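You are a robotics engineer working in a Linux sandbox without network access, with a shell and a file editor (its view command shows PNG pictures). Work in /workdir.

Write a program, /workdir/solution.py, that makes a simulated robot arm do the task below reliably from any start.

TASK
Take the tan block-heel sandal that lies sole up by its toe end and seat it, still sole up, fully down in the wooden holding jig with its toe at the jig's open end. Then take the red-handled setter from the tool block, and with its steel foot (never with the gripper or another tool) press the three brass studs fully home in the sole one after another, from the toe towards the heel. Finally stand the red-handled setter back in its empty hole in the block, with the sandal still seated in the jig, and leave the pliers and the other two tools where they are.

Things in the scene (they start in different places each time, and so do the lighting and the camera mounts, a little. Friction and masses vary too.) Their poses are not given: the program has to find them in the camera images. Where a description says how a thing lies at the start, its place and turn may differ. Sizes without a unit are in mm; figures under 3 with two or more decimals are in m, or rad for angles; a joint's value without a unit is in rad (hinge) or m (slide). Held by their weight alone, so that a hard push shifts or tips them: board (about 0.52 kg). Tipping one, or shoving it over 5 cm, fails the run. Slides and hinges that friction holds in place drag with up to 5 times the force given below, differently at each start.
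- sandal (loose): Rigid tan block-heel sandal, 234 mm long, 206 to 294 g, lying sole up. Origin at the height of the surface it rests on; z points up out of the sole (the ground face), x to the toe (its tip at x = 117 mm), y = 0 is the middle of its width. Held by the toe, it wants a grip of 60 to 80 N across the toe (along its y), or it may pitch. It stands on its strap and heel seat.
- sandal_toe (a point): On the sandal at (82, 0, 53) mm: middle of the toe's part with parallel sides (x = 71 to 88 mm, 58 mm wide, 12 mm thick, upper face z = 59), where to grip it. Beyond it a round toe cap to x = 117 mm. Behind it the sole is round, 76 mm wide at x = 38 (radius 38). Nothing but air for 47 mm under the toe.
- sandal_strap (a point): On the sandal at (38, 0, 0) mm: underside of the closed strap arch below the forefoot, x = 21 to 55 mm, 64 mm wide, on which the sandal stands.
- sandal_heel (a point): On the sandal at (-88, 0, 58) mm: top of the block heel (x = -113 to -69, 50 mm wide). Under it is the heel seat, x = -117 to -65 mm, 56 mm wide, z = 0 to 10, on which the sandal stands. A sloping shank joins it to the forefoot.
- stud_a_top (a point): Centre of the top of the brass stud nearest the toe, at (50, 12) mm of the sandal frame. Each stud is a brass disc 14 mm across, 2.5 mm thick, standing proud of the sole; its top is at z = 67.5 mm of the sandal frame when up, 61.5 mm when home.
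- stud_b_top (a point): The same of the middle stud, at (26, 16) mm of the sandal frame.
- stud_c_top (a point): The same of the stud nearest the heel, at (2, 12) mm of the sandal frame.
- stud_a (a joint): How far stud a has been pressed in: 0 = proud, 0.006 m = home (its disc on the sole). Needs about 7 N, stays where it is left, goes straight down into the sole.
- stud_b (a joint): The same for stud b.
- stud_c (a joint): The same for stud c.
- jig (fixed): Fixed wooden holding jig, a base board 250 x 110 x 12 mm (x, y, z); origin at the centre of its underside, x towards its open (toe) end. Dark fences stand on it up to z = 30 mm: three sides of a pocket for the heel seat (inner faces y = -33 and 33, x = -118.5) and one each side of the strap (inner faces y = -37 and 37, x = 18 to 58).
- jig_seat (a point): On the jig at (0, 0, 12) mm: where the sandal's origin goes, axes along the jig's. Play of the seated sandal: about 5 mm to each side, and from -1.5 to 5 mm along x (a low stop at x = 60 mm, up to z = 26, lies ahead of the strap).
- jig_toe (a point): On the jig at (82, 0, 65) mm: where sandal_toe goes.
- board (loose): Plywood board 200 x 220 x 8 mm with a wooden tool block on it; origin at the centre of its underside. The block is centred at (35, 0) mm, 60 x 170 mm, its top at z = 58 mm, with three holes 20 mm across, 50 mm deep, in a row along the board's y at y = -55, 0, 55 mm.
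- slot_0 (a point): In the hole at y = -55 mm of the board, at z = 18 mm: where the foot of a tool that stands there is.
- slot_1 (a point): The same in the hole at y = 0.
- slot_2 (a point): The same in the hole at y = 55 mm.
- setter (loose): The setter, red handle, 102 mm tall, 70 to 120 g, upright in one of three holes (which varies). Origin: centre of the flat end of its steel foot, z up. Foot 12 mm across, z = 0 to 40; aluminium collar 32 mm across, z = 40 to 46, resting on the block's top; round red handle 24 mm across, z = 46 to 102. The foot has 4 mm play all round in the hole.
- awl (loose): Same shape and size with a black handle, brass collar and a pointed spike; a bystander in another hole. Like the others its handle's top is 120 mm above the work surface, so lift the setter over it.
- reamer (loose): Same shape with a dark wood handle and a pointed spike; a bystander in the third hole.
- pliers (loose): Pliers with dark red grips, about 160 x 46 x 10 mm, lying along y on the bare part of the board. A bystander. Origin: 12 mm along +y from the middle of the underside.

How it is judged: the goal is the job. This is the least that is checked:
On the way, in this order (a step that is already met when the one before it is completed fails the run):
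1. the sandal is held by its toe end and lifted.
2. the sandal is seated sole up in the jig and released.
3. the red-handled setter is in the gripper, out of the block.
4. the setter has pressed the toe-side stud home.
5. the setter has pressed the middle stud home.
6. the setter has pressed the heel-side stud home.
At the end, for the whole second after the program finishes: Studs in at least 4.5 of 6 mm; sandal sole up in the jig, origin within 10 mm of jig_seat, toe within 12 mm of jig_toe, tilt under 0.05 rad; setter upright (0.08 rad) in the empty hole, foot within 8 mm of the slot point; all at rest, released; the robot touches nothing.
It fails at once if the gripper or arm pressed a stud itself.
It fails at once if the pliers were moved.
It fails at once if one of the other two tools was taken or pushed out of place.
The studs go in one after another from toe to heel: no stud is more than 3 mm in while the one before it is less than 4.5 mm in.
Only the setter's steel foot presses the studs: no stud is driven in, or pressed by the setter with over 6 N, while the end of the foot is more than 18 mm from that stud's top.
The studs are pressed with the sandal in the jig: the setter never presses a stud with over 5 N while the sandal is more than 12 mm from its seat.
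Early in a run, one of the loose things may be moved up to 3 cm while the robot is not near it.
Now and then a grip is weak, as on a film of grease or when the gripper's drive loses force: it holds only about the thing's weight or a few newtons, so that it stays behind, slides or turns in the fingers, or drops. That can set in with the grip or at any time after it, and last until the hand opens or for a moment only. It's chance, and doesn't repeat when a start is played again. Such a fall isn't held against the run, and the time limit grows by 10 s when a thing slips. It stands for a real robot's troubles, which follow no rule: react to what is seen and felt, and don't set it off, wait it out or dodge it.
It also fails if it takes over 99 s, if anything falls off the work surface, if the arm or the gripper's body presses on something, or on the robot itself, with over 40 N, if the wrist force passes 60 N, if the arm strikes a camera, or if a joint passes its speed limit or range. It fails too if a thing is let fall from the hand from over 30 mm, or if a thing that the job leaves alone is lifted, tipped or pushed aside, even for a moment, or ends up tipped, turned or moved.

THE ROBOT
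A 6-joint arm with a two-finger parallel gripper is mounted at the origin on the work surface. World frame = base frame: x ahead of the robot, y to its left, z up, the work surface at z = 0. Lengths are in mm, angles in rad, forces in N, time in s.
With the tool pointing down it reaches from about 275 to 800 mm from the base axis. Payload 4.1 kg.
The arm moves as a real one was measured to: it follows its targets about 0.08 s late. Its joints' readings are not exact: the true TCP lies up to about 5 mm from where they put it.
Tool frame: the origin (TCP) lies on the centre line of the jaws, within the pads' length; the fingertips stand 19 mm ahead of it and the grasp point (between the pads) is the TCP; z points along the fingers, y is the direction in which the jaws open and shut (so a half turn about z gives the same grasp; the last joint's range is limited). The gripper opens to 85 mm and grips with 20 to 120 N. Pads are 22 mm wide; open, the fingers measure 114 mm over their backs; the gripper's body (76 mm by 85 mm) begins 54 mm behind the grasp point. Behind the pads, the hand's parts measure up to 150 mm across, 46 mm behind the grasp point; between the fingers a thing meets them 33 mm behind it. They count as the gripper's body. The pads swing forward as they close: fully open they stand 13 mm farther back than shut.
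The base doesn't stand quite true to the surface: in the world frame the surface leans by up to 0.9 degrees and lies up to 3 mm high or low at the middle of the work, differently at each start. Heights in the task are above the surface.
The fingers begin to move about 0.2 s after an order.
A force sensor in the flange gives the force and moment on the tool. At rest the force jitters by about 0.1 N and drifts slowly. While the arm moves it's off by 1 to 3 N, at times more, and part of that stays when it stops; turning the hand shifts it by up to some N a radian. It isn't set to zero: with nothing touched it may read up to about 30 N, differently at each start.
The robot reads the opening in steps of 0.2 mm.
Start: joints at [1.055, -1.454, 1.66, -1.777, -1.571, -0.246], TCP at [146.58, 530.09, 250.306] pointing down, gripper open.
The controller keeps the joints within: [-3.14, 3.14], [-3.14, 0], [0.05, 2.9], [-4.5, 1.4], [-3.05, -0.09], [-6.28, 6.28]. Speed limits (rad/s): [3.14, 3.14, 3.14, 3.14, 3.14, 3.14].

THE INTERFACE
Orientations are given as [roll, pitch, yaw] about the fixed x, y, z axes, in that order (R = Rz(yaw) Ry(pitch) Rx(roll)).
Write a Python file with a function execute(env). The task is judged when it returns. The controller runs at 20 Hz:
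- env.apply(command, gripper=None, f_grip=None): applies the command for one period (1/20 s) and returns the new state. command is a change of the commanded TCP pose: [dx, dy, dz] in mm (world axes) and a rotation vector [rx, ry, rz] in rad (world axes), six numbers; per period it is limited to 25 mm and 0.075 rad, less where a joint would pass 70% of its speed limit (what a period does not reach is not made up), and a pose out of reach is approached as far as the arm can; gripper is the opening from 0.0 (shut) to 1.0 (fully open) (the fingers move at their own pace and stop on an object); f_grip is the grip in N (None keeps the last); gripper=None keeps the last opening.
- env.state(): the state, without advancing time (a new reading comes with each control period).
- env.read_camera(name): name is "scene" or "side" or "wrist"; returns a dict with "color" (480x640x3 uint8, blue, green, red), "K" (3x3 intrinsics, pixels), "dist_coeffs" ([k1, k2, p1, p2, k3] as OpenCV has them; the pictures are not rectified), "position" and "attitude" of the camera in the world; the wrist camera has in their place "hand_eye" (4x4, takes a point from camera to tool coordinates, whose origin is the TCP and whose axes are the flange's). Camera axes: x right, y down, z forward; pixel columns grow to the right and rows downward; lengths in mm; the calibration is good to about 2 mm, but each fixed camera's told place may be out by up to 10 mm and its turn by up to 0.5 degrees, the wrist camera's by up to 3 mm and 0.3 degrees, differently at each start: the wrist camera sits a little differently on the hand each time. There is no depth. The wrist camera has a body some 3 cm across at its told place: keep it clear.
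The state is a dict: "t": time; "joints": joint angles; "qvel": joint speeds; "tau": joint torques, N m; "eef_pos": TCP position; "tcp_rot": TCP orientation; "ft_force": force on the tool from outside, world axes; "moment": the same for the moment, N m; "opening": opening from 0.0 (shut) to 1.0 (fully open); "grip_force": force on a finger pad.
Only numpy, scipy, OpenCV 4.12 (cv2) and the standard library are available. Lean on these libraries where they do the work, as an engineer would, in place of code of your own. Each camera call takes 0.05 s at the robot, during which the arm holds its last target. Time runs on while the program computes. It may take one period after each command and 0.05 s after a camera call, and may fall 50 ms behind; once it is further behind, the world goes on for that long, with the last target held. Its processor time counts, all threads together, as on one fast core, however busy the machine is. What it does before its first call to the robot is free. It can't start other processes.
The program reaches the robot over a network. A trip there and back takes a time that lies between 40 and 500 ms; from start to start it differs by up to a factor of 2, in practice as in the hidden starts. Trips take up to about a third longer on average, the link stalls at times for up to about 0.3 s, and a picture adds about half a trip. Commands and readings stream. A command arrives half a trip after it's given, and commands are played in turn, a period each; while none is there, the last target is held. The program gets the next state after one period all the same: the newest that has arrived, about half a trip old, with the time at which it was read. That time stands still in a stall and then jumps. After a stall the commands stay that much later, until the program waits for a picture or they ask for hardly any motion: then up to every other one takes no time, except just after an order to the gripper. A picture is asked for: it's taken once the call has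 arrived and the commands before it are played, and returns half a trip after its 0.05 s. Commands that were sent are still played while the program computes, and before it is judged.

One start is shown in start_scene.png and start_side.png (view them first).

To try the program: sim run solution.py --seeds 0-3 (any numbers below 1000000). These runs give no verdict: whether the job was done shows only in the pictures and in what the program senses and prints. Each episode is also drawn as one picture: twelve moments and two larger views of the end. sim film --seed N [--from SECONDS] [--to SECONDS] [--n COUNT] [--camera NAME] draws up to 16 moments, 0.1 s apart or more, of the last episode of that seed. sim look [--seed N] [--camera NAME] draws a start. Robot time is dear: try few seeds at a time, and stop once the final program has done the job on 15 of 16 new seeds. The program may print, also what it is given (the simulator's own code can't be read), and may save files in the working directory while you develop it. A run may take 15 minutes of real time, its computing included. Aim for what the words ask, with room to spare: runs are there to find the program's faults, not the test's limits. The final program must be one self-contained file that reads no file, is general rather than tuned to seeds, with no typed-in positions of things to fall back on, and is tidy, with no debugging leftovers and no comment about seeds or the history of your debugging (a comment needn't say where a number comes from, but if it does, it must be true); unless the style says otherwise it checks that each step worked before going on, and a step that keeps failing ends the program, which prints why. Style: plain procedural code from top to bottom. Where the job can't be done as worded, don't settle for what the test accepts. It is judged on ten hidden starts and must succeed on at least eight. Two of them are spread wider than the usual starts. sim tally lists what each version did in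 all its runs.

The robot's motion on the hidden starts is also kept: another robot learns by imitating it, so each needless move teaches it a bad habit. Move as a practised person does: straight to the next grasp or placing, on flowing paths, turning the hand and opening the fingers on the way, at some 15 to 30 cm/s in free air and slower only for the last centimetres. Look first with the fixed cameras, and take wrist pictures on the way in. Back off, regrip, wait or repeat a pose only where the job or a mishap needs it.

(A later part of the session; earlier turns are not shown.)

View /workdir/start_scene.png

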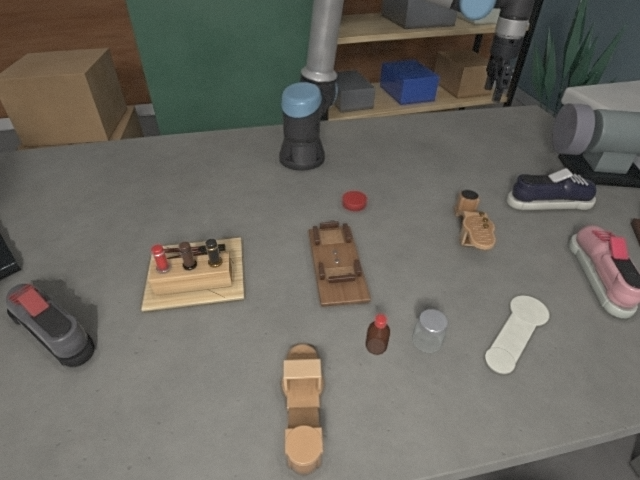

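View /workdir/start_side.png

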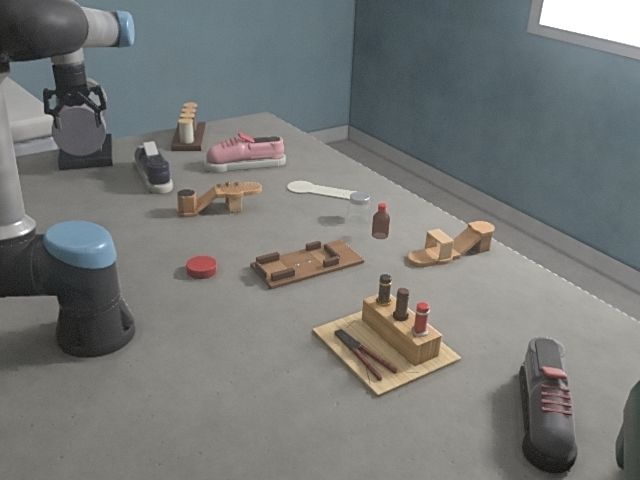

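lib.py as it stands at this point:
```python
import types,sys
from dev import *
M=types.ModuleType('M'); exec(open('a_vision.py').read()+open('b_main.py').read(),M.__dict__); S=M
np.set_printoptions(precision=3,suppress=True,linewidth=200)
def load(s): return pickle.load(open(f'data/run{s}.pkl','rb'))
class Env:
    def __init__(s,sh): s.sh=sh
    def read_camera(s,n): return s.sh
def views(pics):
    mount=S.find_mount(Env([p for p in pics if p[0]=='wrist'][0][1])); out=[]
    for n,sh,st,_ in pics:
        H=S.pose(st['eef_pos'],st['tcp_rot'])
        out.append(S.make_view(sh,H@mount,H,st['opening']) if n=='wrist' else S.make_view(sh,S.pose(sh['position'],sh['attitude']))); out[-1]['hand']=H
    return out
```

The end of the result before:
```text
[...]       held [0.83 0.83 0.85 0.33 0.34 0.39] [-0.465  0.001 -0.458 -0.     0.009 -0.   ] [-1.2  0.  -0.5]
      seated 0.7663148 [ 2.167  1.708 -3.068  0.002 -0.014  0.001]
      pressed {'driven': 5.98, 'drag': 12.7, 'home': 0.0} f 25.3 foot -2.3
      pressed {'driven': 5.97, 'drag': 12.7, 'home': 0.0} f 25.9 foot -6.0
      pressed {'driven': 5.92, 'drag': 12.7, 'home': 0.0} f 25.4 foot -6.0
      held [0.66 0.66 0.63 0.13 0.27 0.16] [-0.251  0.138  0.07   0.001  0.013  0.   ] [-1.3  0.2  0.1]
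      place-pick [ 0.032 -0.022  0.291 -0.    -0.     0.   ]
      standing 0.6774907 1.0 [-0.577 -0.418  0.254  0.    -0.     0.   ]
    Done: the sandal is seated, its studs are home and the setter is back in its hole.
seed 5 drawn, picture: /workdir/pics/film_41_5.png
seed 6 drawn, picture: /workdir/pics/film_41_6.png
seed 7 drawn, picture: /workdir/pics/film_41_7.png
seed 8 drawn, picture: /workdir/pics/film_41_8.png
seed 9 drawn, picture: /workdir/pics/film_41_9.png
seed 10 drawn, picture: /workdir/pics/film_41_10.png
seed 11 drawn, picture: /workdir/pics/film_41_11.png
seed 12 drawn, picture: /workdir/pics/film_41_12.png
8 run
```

```bash
cd /workdir; python3 show.py t 11 5.2 6.9 | cut -c1-110; python3 show.py t 6 15.3 17.2 | cut -c1-110; cat > t20.py <<'E'
from lib import *
ims=[]
for s in (9,5,10,7):
    pics,log,fits=load(s); V=views(pics)
    f=max([f for f in fits if f[0]==7 and len(f[3])==5],key=lambda f:f[7])
    ims.append(overlay(S,V[7],[(f[3],f[6])],sc=4)[1000:1850,1030:1500])
sheet(ims,4,'v.png')
E
python3 t20.py
```

View /workdir/v.png

```text
5.24 cz 49.25 [497.26 134.43  45.68] [-9.46  9.55  0.50] [-0.03  0.50  0.03] o 56.1 g 79 
5.29 cz 52.50 [497.18 134.49  45.80] [-7.66 10.75 -5.16] [ 0.21 -0.04  0.00] o 56.1 g 80 
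5.34 cz 56.80 [497.03 134.50  46.26] [-8.12 10.52 -7.03] [ 0.15 -0.10 -0.07] o 56.1 g 81 
5.39 cz 62.10 [496.92 134.46  47.52] [-8.34 10.42 -7.51] [-0.10 -0.09  0.00] o 56.1 g 81 
5.43 cz 68.14 [496.85 134.42  49.32] [-8.32  9.46 -8.22] [-0.28 -0.16  0.01] o 56.1 g 81 
5.48 cz 74.55 [496.82 134.39  52.47] [-7.47  9.62 -8.81] [-0.23 -0.13  0.01] o 56.1 g 81 
5.54 cz 80.80 [496.83 134.39  57.49] [-7.85 10.25 -7.69] [-0.24 -0.13  0.01] o 56.1 g 81 
5.59 cz 86.48 [496.87 134.38  62.82] [-8.91  8.95 -8.48] [-0.23 -0.13  0.01] o 56.1 g 81 
5.64 cz 91.28 [496.92 134.38  68.81] [-8.23 10.42 -8.54] [-0.20 -0.13  0.02] o 56.1 g 81 
5.68 cz 95.08 [497.00 134.22  74.04] [-8.20  9.29 -9.04] [-0.18 -0.12  0.01] o 56.1 g 81 
5.73 cz 97.87 [497.22 133.47  80.20] [-8.76  9.25 -7.39] [-0.13 -0.12  0.00] o 56.1 g 81 
5.79 cz 99.66 [497.80 131.01  86.71] [-8.99 10.45 -7.74] [-0.03 -0.09  0.00] o 56.1 g 81 
5.84 cz 100.63 [498.71 126.92  91.39] [-8.56 10.90 -6.94] [-0.00 -0.08 -0.00] o 56.1 g 81 
5.89 cz 101.08 [500.05 120.71  95.08] [-8.49 10.86 -6.78] [ 0.00 -0.09 -0.00] o 56.1 g 81 
5.94 cz 101.36 [501.85 112.33  97.77] [-7.69 10.64 -6.99] [-0.02 -0.08  0.00] o 56.1 g 81 
5.99 cz 101.55 [504.09 101.87  99.51] [-8.61 10.90 -7.70] [-0.06 -0.10  0.01] o 56.1 g 81 
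6.04 cz 101.68 [506.67  89.77 100.50] [-9.11  8.94 -8.45] [-0.12 -0.12  0.01] o 56.1 g 81 
6.08 cz 101.73 [508.95  78.90 100.94] [-9.63 10.58 -7.05] [-0.21 -0.14  0.02] o 56.1 g 81 
6.42 cz 101.74 [515.79  46.17 101.58] [-8.43  9.60 -7.71] [-0.22 -0.15  0.03] o 56.1 g 81 
6.47 cz 101.76 [515.80  46.19 101.59] [-8.56  9.55 -7.62] [-0.22 -0.15  0.03] o 56.1 g 81 
6.52 cz 101.82 [515.80  46.20 101.58] [-8.44  9.69 -7.52] [-0.21 -0.15  0.02] o 56.1 g 81 
6.57 cz 101.92 [515.84  46.05 101.60] [-8.88  9.90 -7.54] [-0.15 -0.14  0.02] o 56.1 g 81 
6.61 cz 102.07 [515.93  45.55 101.60] [-8.78 10.62 -7.54] [-0.11 -0.14  0.02] o 56.1 g 81 
6.66 cz 102.25 [516.28  43.93 101.65] [-9.22 11.02 -8.18] [-0.05 -0.12  0.02] o 56.1 g 81 
6.71 cz 102.48 [516.98  40.63 101.71] [-7.72 10.87 -9.45] [-0.01 -0.11  0.00] o 56.1 g 81 
6.77 cz 102.74 [518.38  34.16 101.86] [-8.79 11.62 -8.06] [ 0.02 -0.11  0.01] o 56.1 g 81 
6.82 cz 103.01 [520.06  26.26 102.01] [-8.63 13.44 -8.48] [ 0.01 -0.12  0.02] o 56.1 g 81 
6.87 cz 103.29 [522.22  16.25 102.23] [-8.24 10.98 -8.20] [-0.02 -0.12  0.02] o 56.1 g 81 
15.30 cz 179.22 [562.61  12.08 198.44] [-6.72 -0.21  1.39] [-0.00  0.23  0.11] o 21.9 g 98 
15.35 cz 174.21 [562.77  12.42 194.37] [-6.91  0.46  1.76] [0.02 0.25 0.09] o 21.9 g 98 
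15.40 cz 170.09 [562.93  12.82 189.04] [-6.19  1.14  0.12] [0.01 0.21 0.09] o 21.9 g 98 
15.44 cz 167.00 [563.01  13.20 184.25] [-7.08  1.36 -0.65] [0.03 0.22 0.09] o 21.9 g 98 
15.50 cz 164.79 [563.08  13.66 177.82] [-6.85  0.01  0.38] [0.03 0.24 0.11] o 21.9 g 98 
15.55 cz 163.19 [563.14  13.94 173.14] [-6.85  0.80 -0.71] [0.04 0.23 0.09] o 21.9 g 98 
15.60 cz 162.08 [563.16  14.11 169.26] [-6.46  0.77 -0.85] [0.03 0.22 0.10] o 21.9 g 98 
15.64 cz 161.33 [563.18  14.16 166.79] [-7.27  1.22  0.13] [0.04 0.24 0.10] o 21.9 g 98 
15.69 cz 160.58 [563.20  14.18 164.59] [-6.13  0.74  0.32] [0.03 0.21 0.08] o 21.9 g 98 
15.74 cz 159.83 [563.24  14.18 163.04] [-6.42  1.41  0.06] [0.04 0.22 0.07] o 21.9 g 98 
15.80 cz 159.08 [563.24  14.18 161.77] [-6.35  0.49  0.12] [0.02 0.22 0.09] o 21.9 g 98 
15.85 cz 158.33 [563.27  14.17 160.98] [-6.03  0.41  0.01] [0.01 0.19 0.10] o 21.9 g 98 
15.90 cz 157.58 [563.44  14.16 160.54] [-7.78  0.75  8.33] [0.11 0.75 0.09] o 21.9 g 98 
15.95 cz 156.83 [563.55  14.13 160.05] [-8.47  0.54  8.87] [0.11 0.76 0.11] o 21.9 g 98 
16.00 cz 156.08 [563.57  14.13 159.37] [-8.02  0.26  8.85] [0.10 0.78 0.10] o 21.9 g 98 
16.05 cz 155.33 [563.55  14.12 158.63] [-8.81  0.72  9.19] [0.12 0.84 0.11] o 21.9 g 98 
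16.10 cz 154.58 [563.54  14.11 157.89] [-9.22  1.04  9.33] [0.13 0.85 0.10] o 21.9 g 98 
16.15 cz 153.83 [563.54  14.13 157.16] [-9.21  0.77  9.60] [0.13 0.88 0.11] o 21.9 g 98 
16.20 cz 153.08 [563.55  14.13 156.42] [-8.55  0.15  9.28] [0.11 0.86 0.11] o 21.9 g 98 
16.25 cz 152.45 [563.55  14.12 155.66] [-8.52  0.58  9.43] [0.12 0.83 0.10] o 21.9 g 98 
16.30 cz 152.45 [563.54  14.12 154.90] [-8.74  0.16  9.08] [0.11 0.87 0.10] o 21.9 g 98 
16.34 cz 152.45 [563.64  14.10 154.43] [-9.82  0.70 18.35] [0.24 1.17 0.12] o 21.9 g 99 
16.40 cz 152.87 [563.98  14.06 154.28] [-9.54  1.22 23.62] [0.36 1.27 0.10] o 21.9 g 100 
16.45 cz 154.01 [564.14  14.05 154.24] [-9.59  1.26 24.82] [0.40 1.30 0.10] o 21.9 g 100 
16.50 cz 156.11 [564.19  14.05 154.26] [-9.70  1.35 24.22] [0.40 1.30 0.10] o 21.9 g 100 
16.55 cz 159.12 [564.08  14.07 154.31] [-9.40  1.35 20.94] [0.35 1.27 0.09] o 21.9 g 100 
16.60 cz 162.54 [563.84  14.11 154.56] [-7.95  0.88 10.27] [0.16 0.82 0.10] o 21.9 g 99 
16.65 cz 165.51 [563.47  14.16 155.13] [-5.83 -0.08 -0.35] [0.02 0.21 0.10] o 21.9 g 98 
16.70 cz 167.55 [563.19  14.18 156.76] [-6.03 -0.02 -0.54] [0.00 0.20 0.10] o 21.9 g 98 
16.74 cz 168.61 [563.04  14.22 159.04] [-5.89 -0.39 -0.41] [-0.02  0.17  0.12] o 21.9 g 98 
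16.80 cz 168.63 [562.24  14.43 162.65] [-6.42  0.04  0.53] [-0.02  0.13  0.12] o 21.9 g 98 
16.85 cz 167.79 [560.39  14.92 165.36] [-5.47  0.76  1.48] [-0.02  0.12  0.11] o 21.9 g 98 
16.90 cz 166.52 [557.17  15.76 167.26] [-5.64  0.68  1.42] [-0.02  0.12  0.10] o 21.9 g 98 
16.95 cz 165.06 [552.92  16.91 168.22] [-6.50  0.11  1.62] [0.01 0.21 0.10] o 21.9 g 98 
17.00 cz 163.65 [548.37  18.15 168.20] [-7.29 -0.29 -0.09] [0.01 0.27 0.11] o 21.9 g 98 
17.05 cz 162.56 [544.50  19.22 167.45] [-7.44  0.23  0.58] [0.04 0.32 0.08] o 21.9 g 98 
17.05 cz 161.81 [544.50  19.22 167.45] [-7.44  0.23  0.58] [0.04 0.32 0.08] o 21.9 g 98 
17.05 cz 161.06 [544.50  19.22 167.45] [-7.44  0.23  0.58] [0.04 0.32 0.08] o 21.9 g 98 
17.05 cz 160.31 [544.50  19.22 167.45] [-7.44  0.23  0.58] [0.04 0.32 0.08] o 21.9 g 98 
  mount [-1.33  2.5  -1.73] 0.78388834
  mount [ 0.89  2.16 -0.02] 0.8679245
  mount [-2.9  -0.48 -0.04] 0.99998254
  mount [-1.3   0.57 -1.92] 1.0
```

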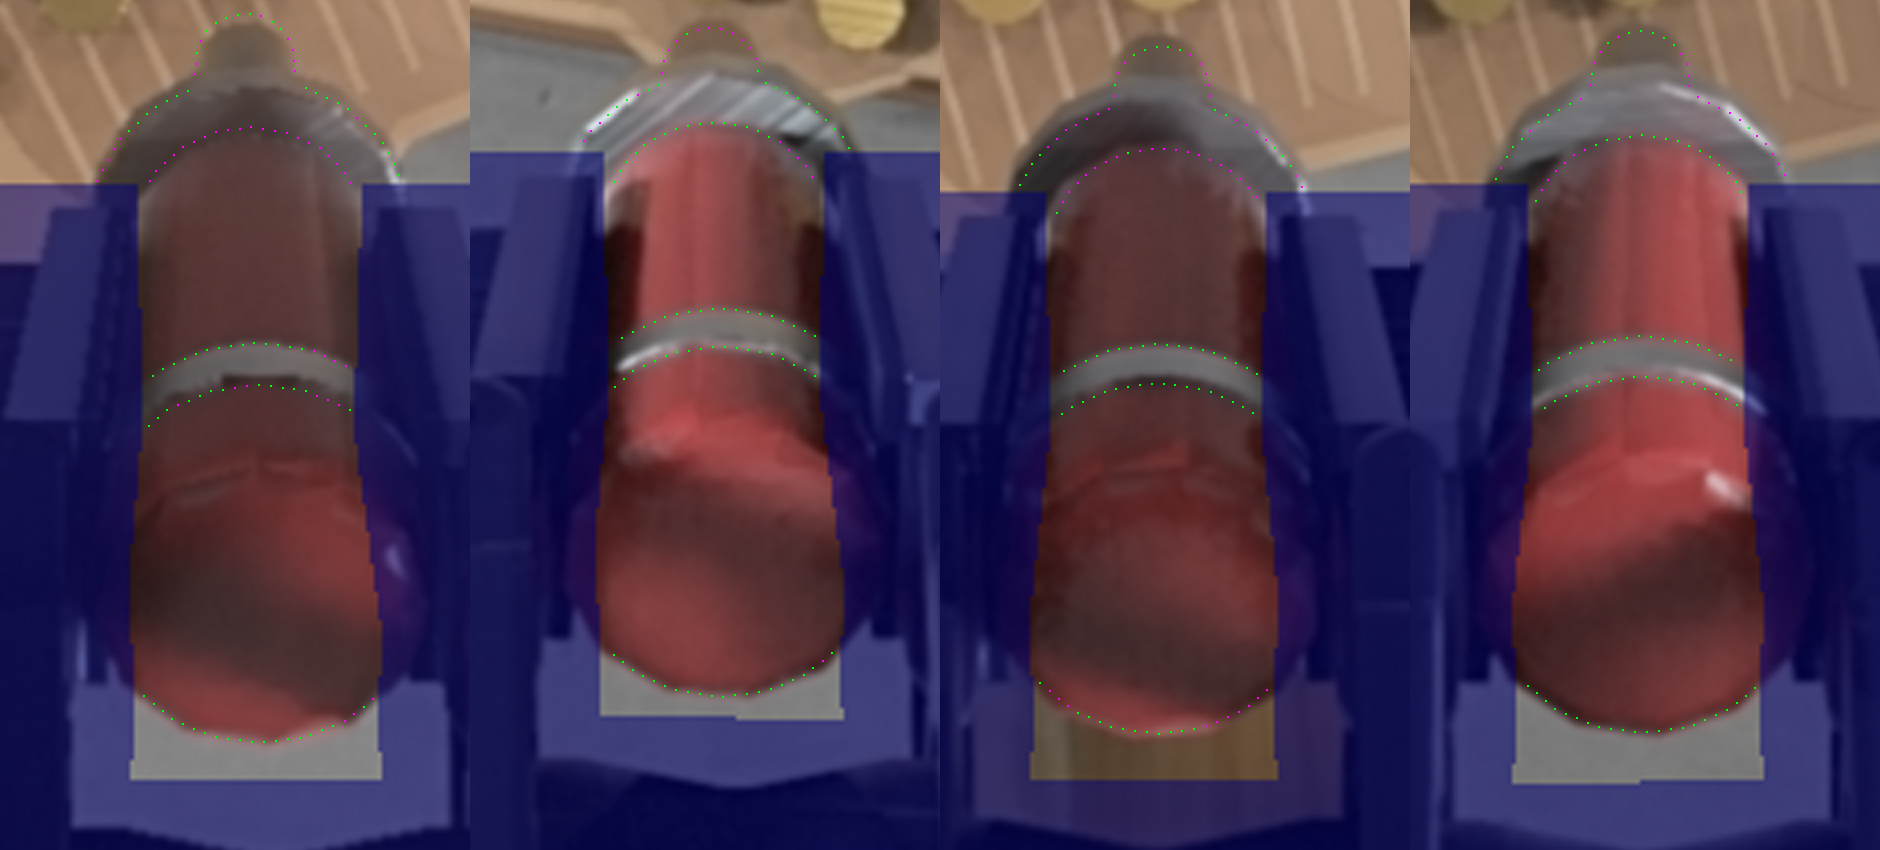

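```bash
cd /workdir; cat > t21.py <<'E'
from lib import *
import io,contextlib
D=[]
with contextlib.redirect_stdout(io.StringIO()):
  for s in (0,3,5,6,7,8,9,10,11,12):
    pics,log,fits=load(s); V=views(pics); D+=[v for v,p in zip(V,pics) if abs(p[2]['opening']*85-22)<2 and p[0]=='wrist']
  pics,log,fits=load(1); V=views(pics); L=[(V[i],max([f for f in fits if f[0]==i],key=lambda f:f[7])[6]) for i in (8,13,14,19,21)]
base=S.SETTER
for name,m in (('old',base),)+tuple((str(c),[(S.disc(0,0,5.9,0,40),c),(S.disc(0,0,15.7,40,45.5),c),(S.disc(0,0,15,45.5,46),t)]+base[2:]) for c,t in (((95,100,105),(130,128,128)),((95,100,105),(95,100,105)),((85,85,85),(85,85,85)),((100,100,100),(150,150,150)))):
    m=S.about(m,S.HANDLE);o=[]
    for v in D:
        N=v['hand']@S.DOWN; T,q=S.fit([v],m,N,(1.5,.5,5,.005,.05,.001),reaches=(8,5,3,3)); o.append([*(S.transform(S.between(N,T),-S.HANDLE)+S.HANDLE)[[0,2]],q])
    print(name,np.mean(o,0),np.std(o,0),np.abs(o).max(0),np.min(o,0)[2],[round(float(S.fit([v],m,T,(12,12,12,.2,.2,.001),reaches=(5,3,3))[1]),2) for v,T in L])
E
python3 t21.py
```

```text
old [-0.946  0.032  0.688] [1.487 0.592 0.086] [2.985 1.088 0.831] 0.5142666101455688 [0.56, 0.71, 0.62, 0.55, 0.67]
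(95, 100, 105) [0.83  0.036 0.528] [1.909 0.666 0.103] [4.804 1.201 0.748] 0.37941673398017883 [0.54, 0.63, 0.59, 0.52, 0.6]
(95, 100, 105) [-1.335  0.037  0.599] [1.17  0.662 0.089] [4.533 1.097 0.751] 0.400921106338501 [0.54, 0.66, 0.59, 0.53, 0.6]
(85, 85, 85) [-0.218 -0.077  0.679] [1.011 0.639 0.087] [1.657 1.105 0.77 ] 0.4905312657356262 [0.61, 0.77, 0.65, 0.55, 0.66]
(100, 100, 100) [-1.02   0.064  0.628] [0.721 0.628 0.117] [1.912 1.098 0.842] 0.3693047761917114 [0.88, 0.85, 0.88, 0.68, 0.84]
```

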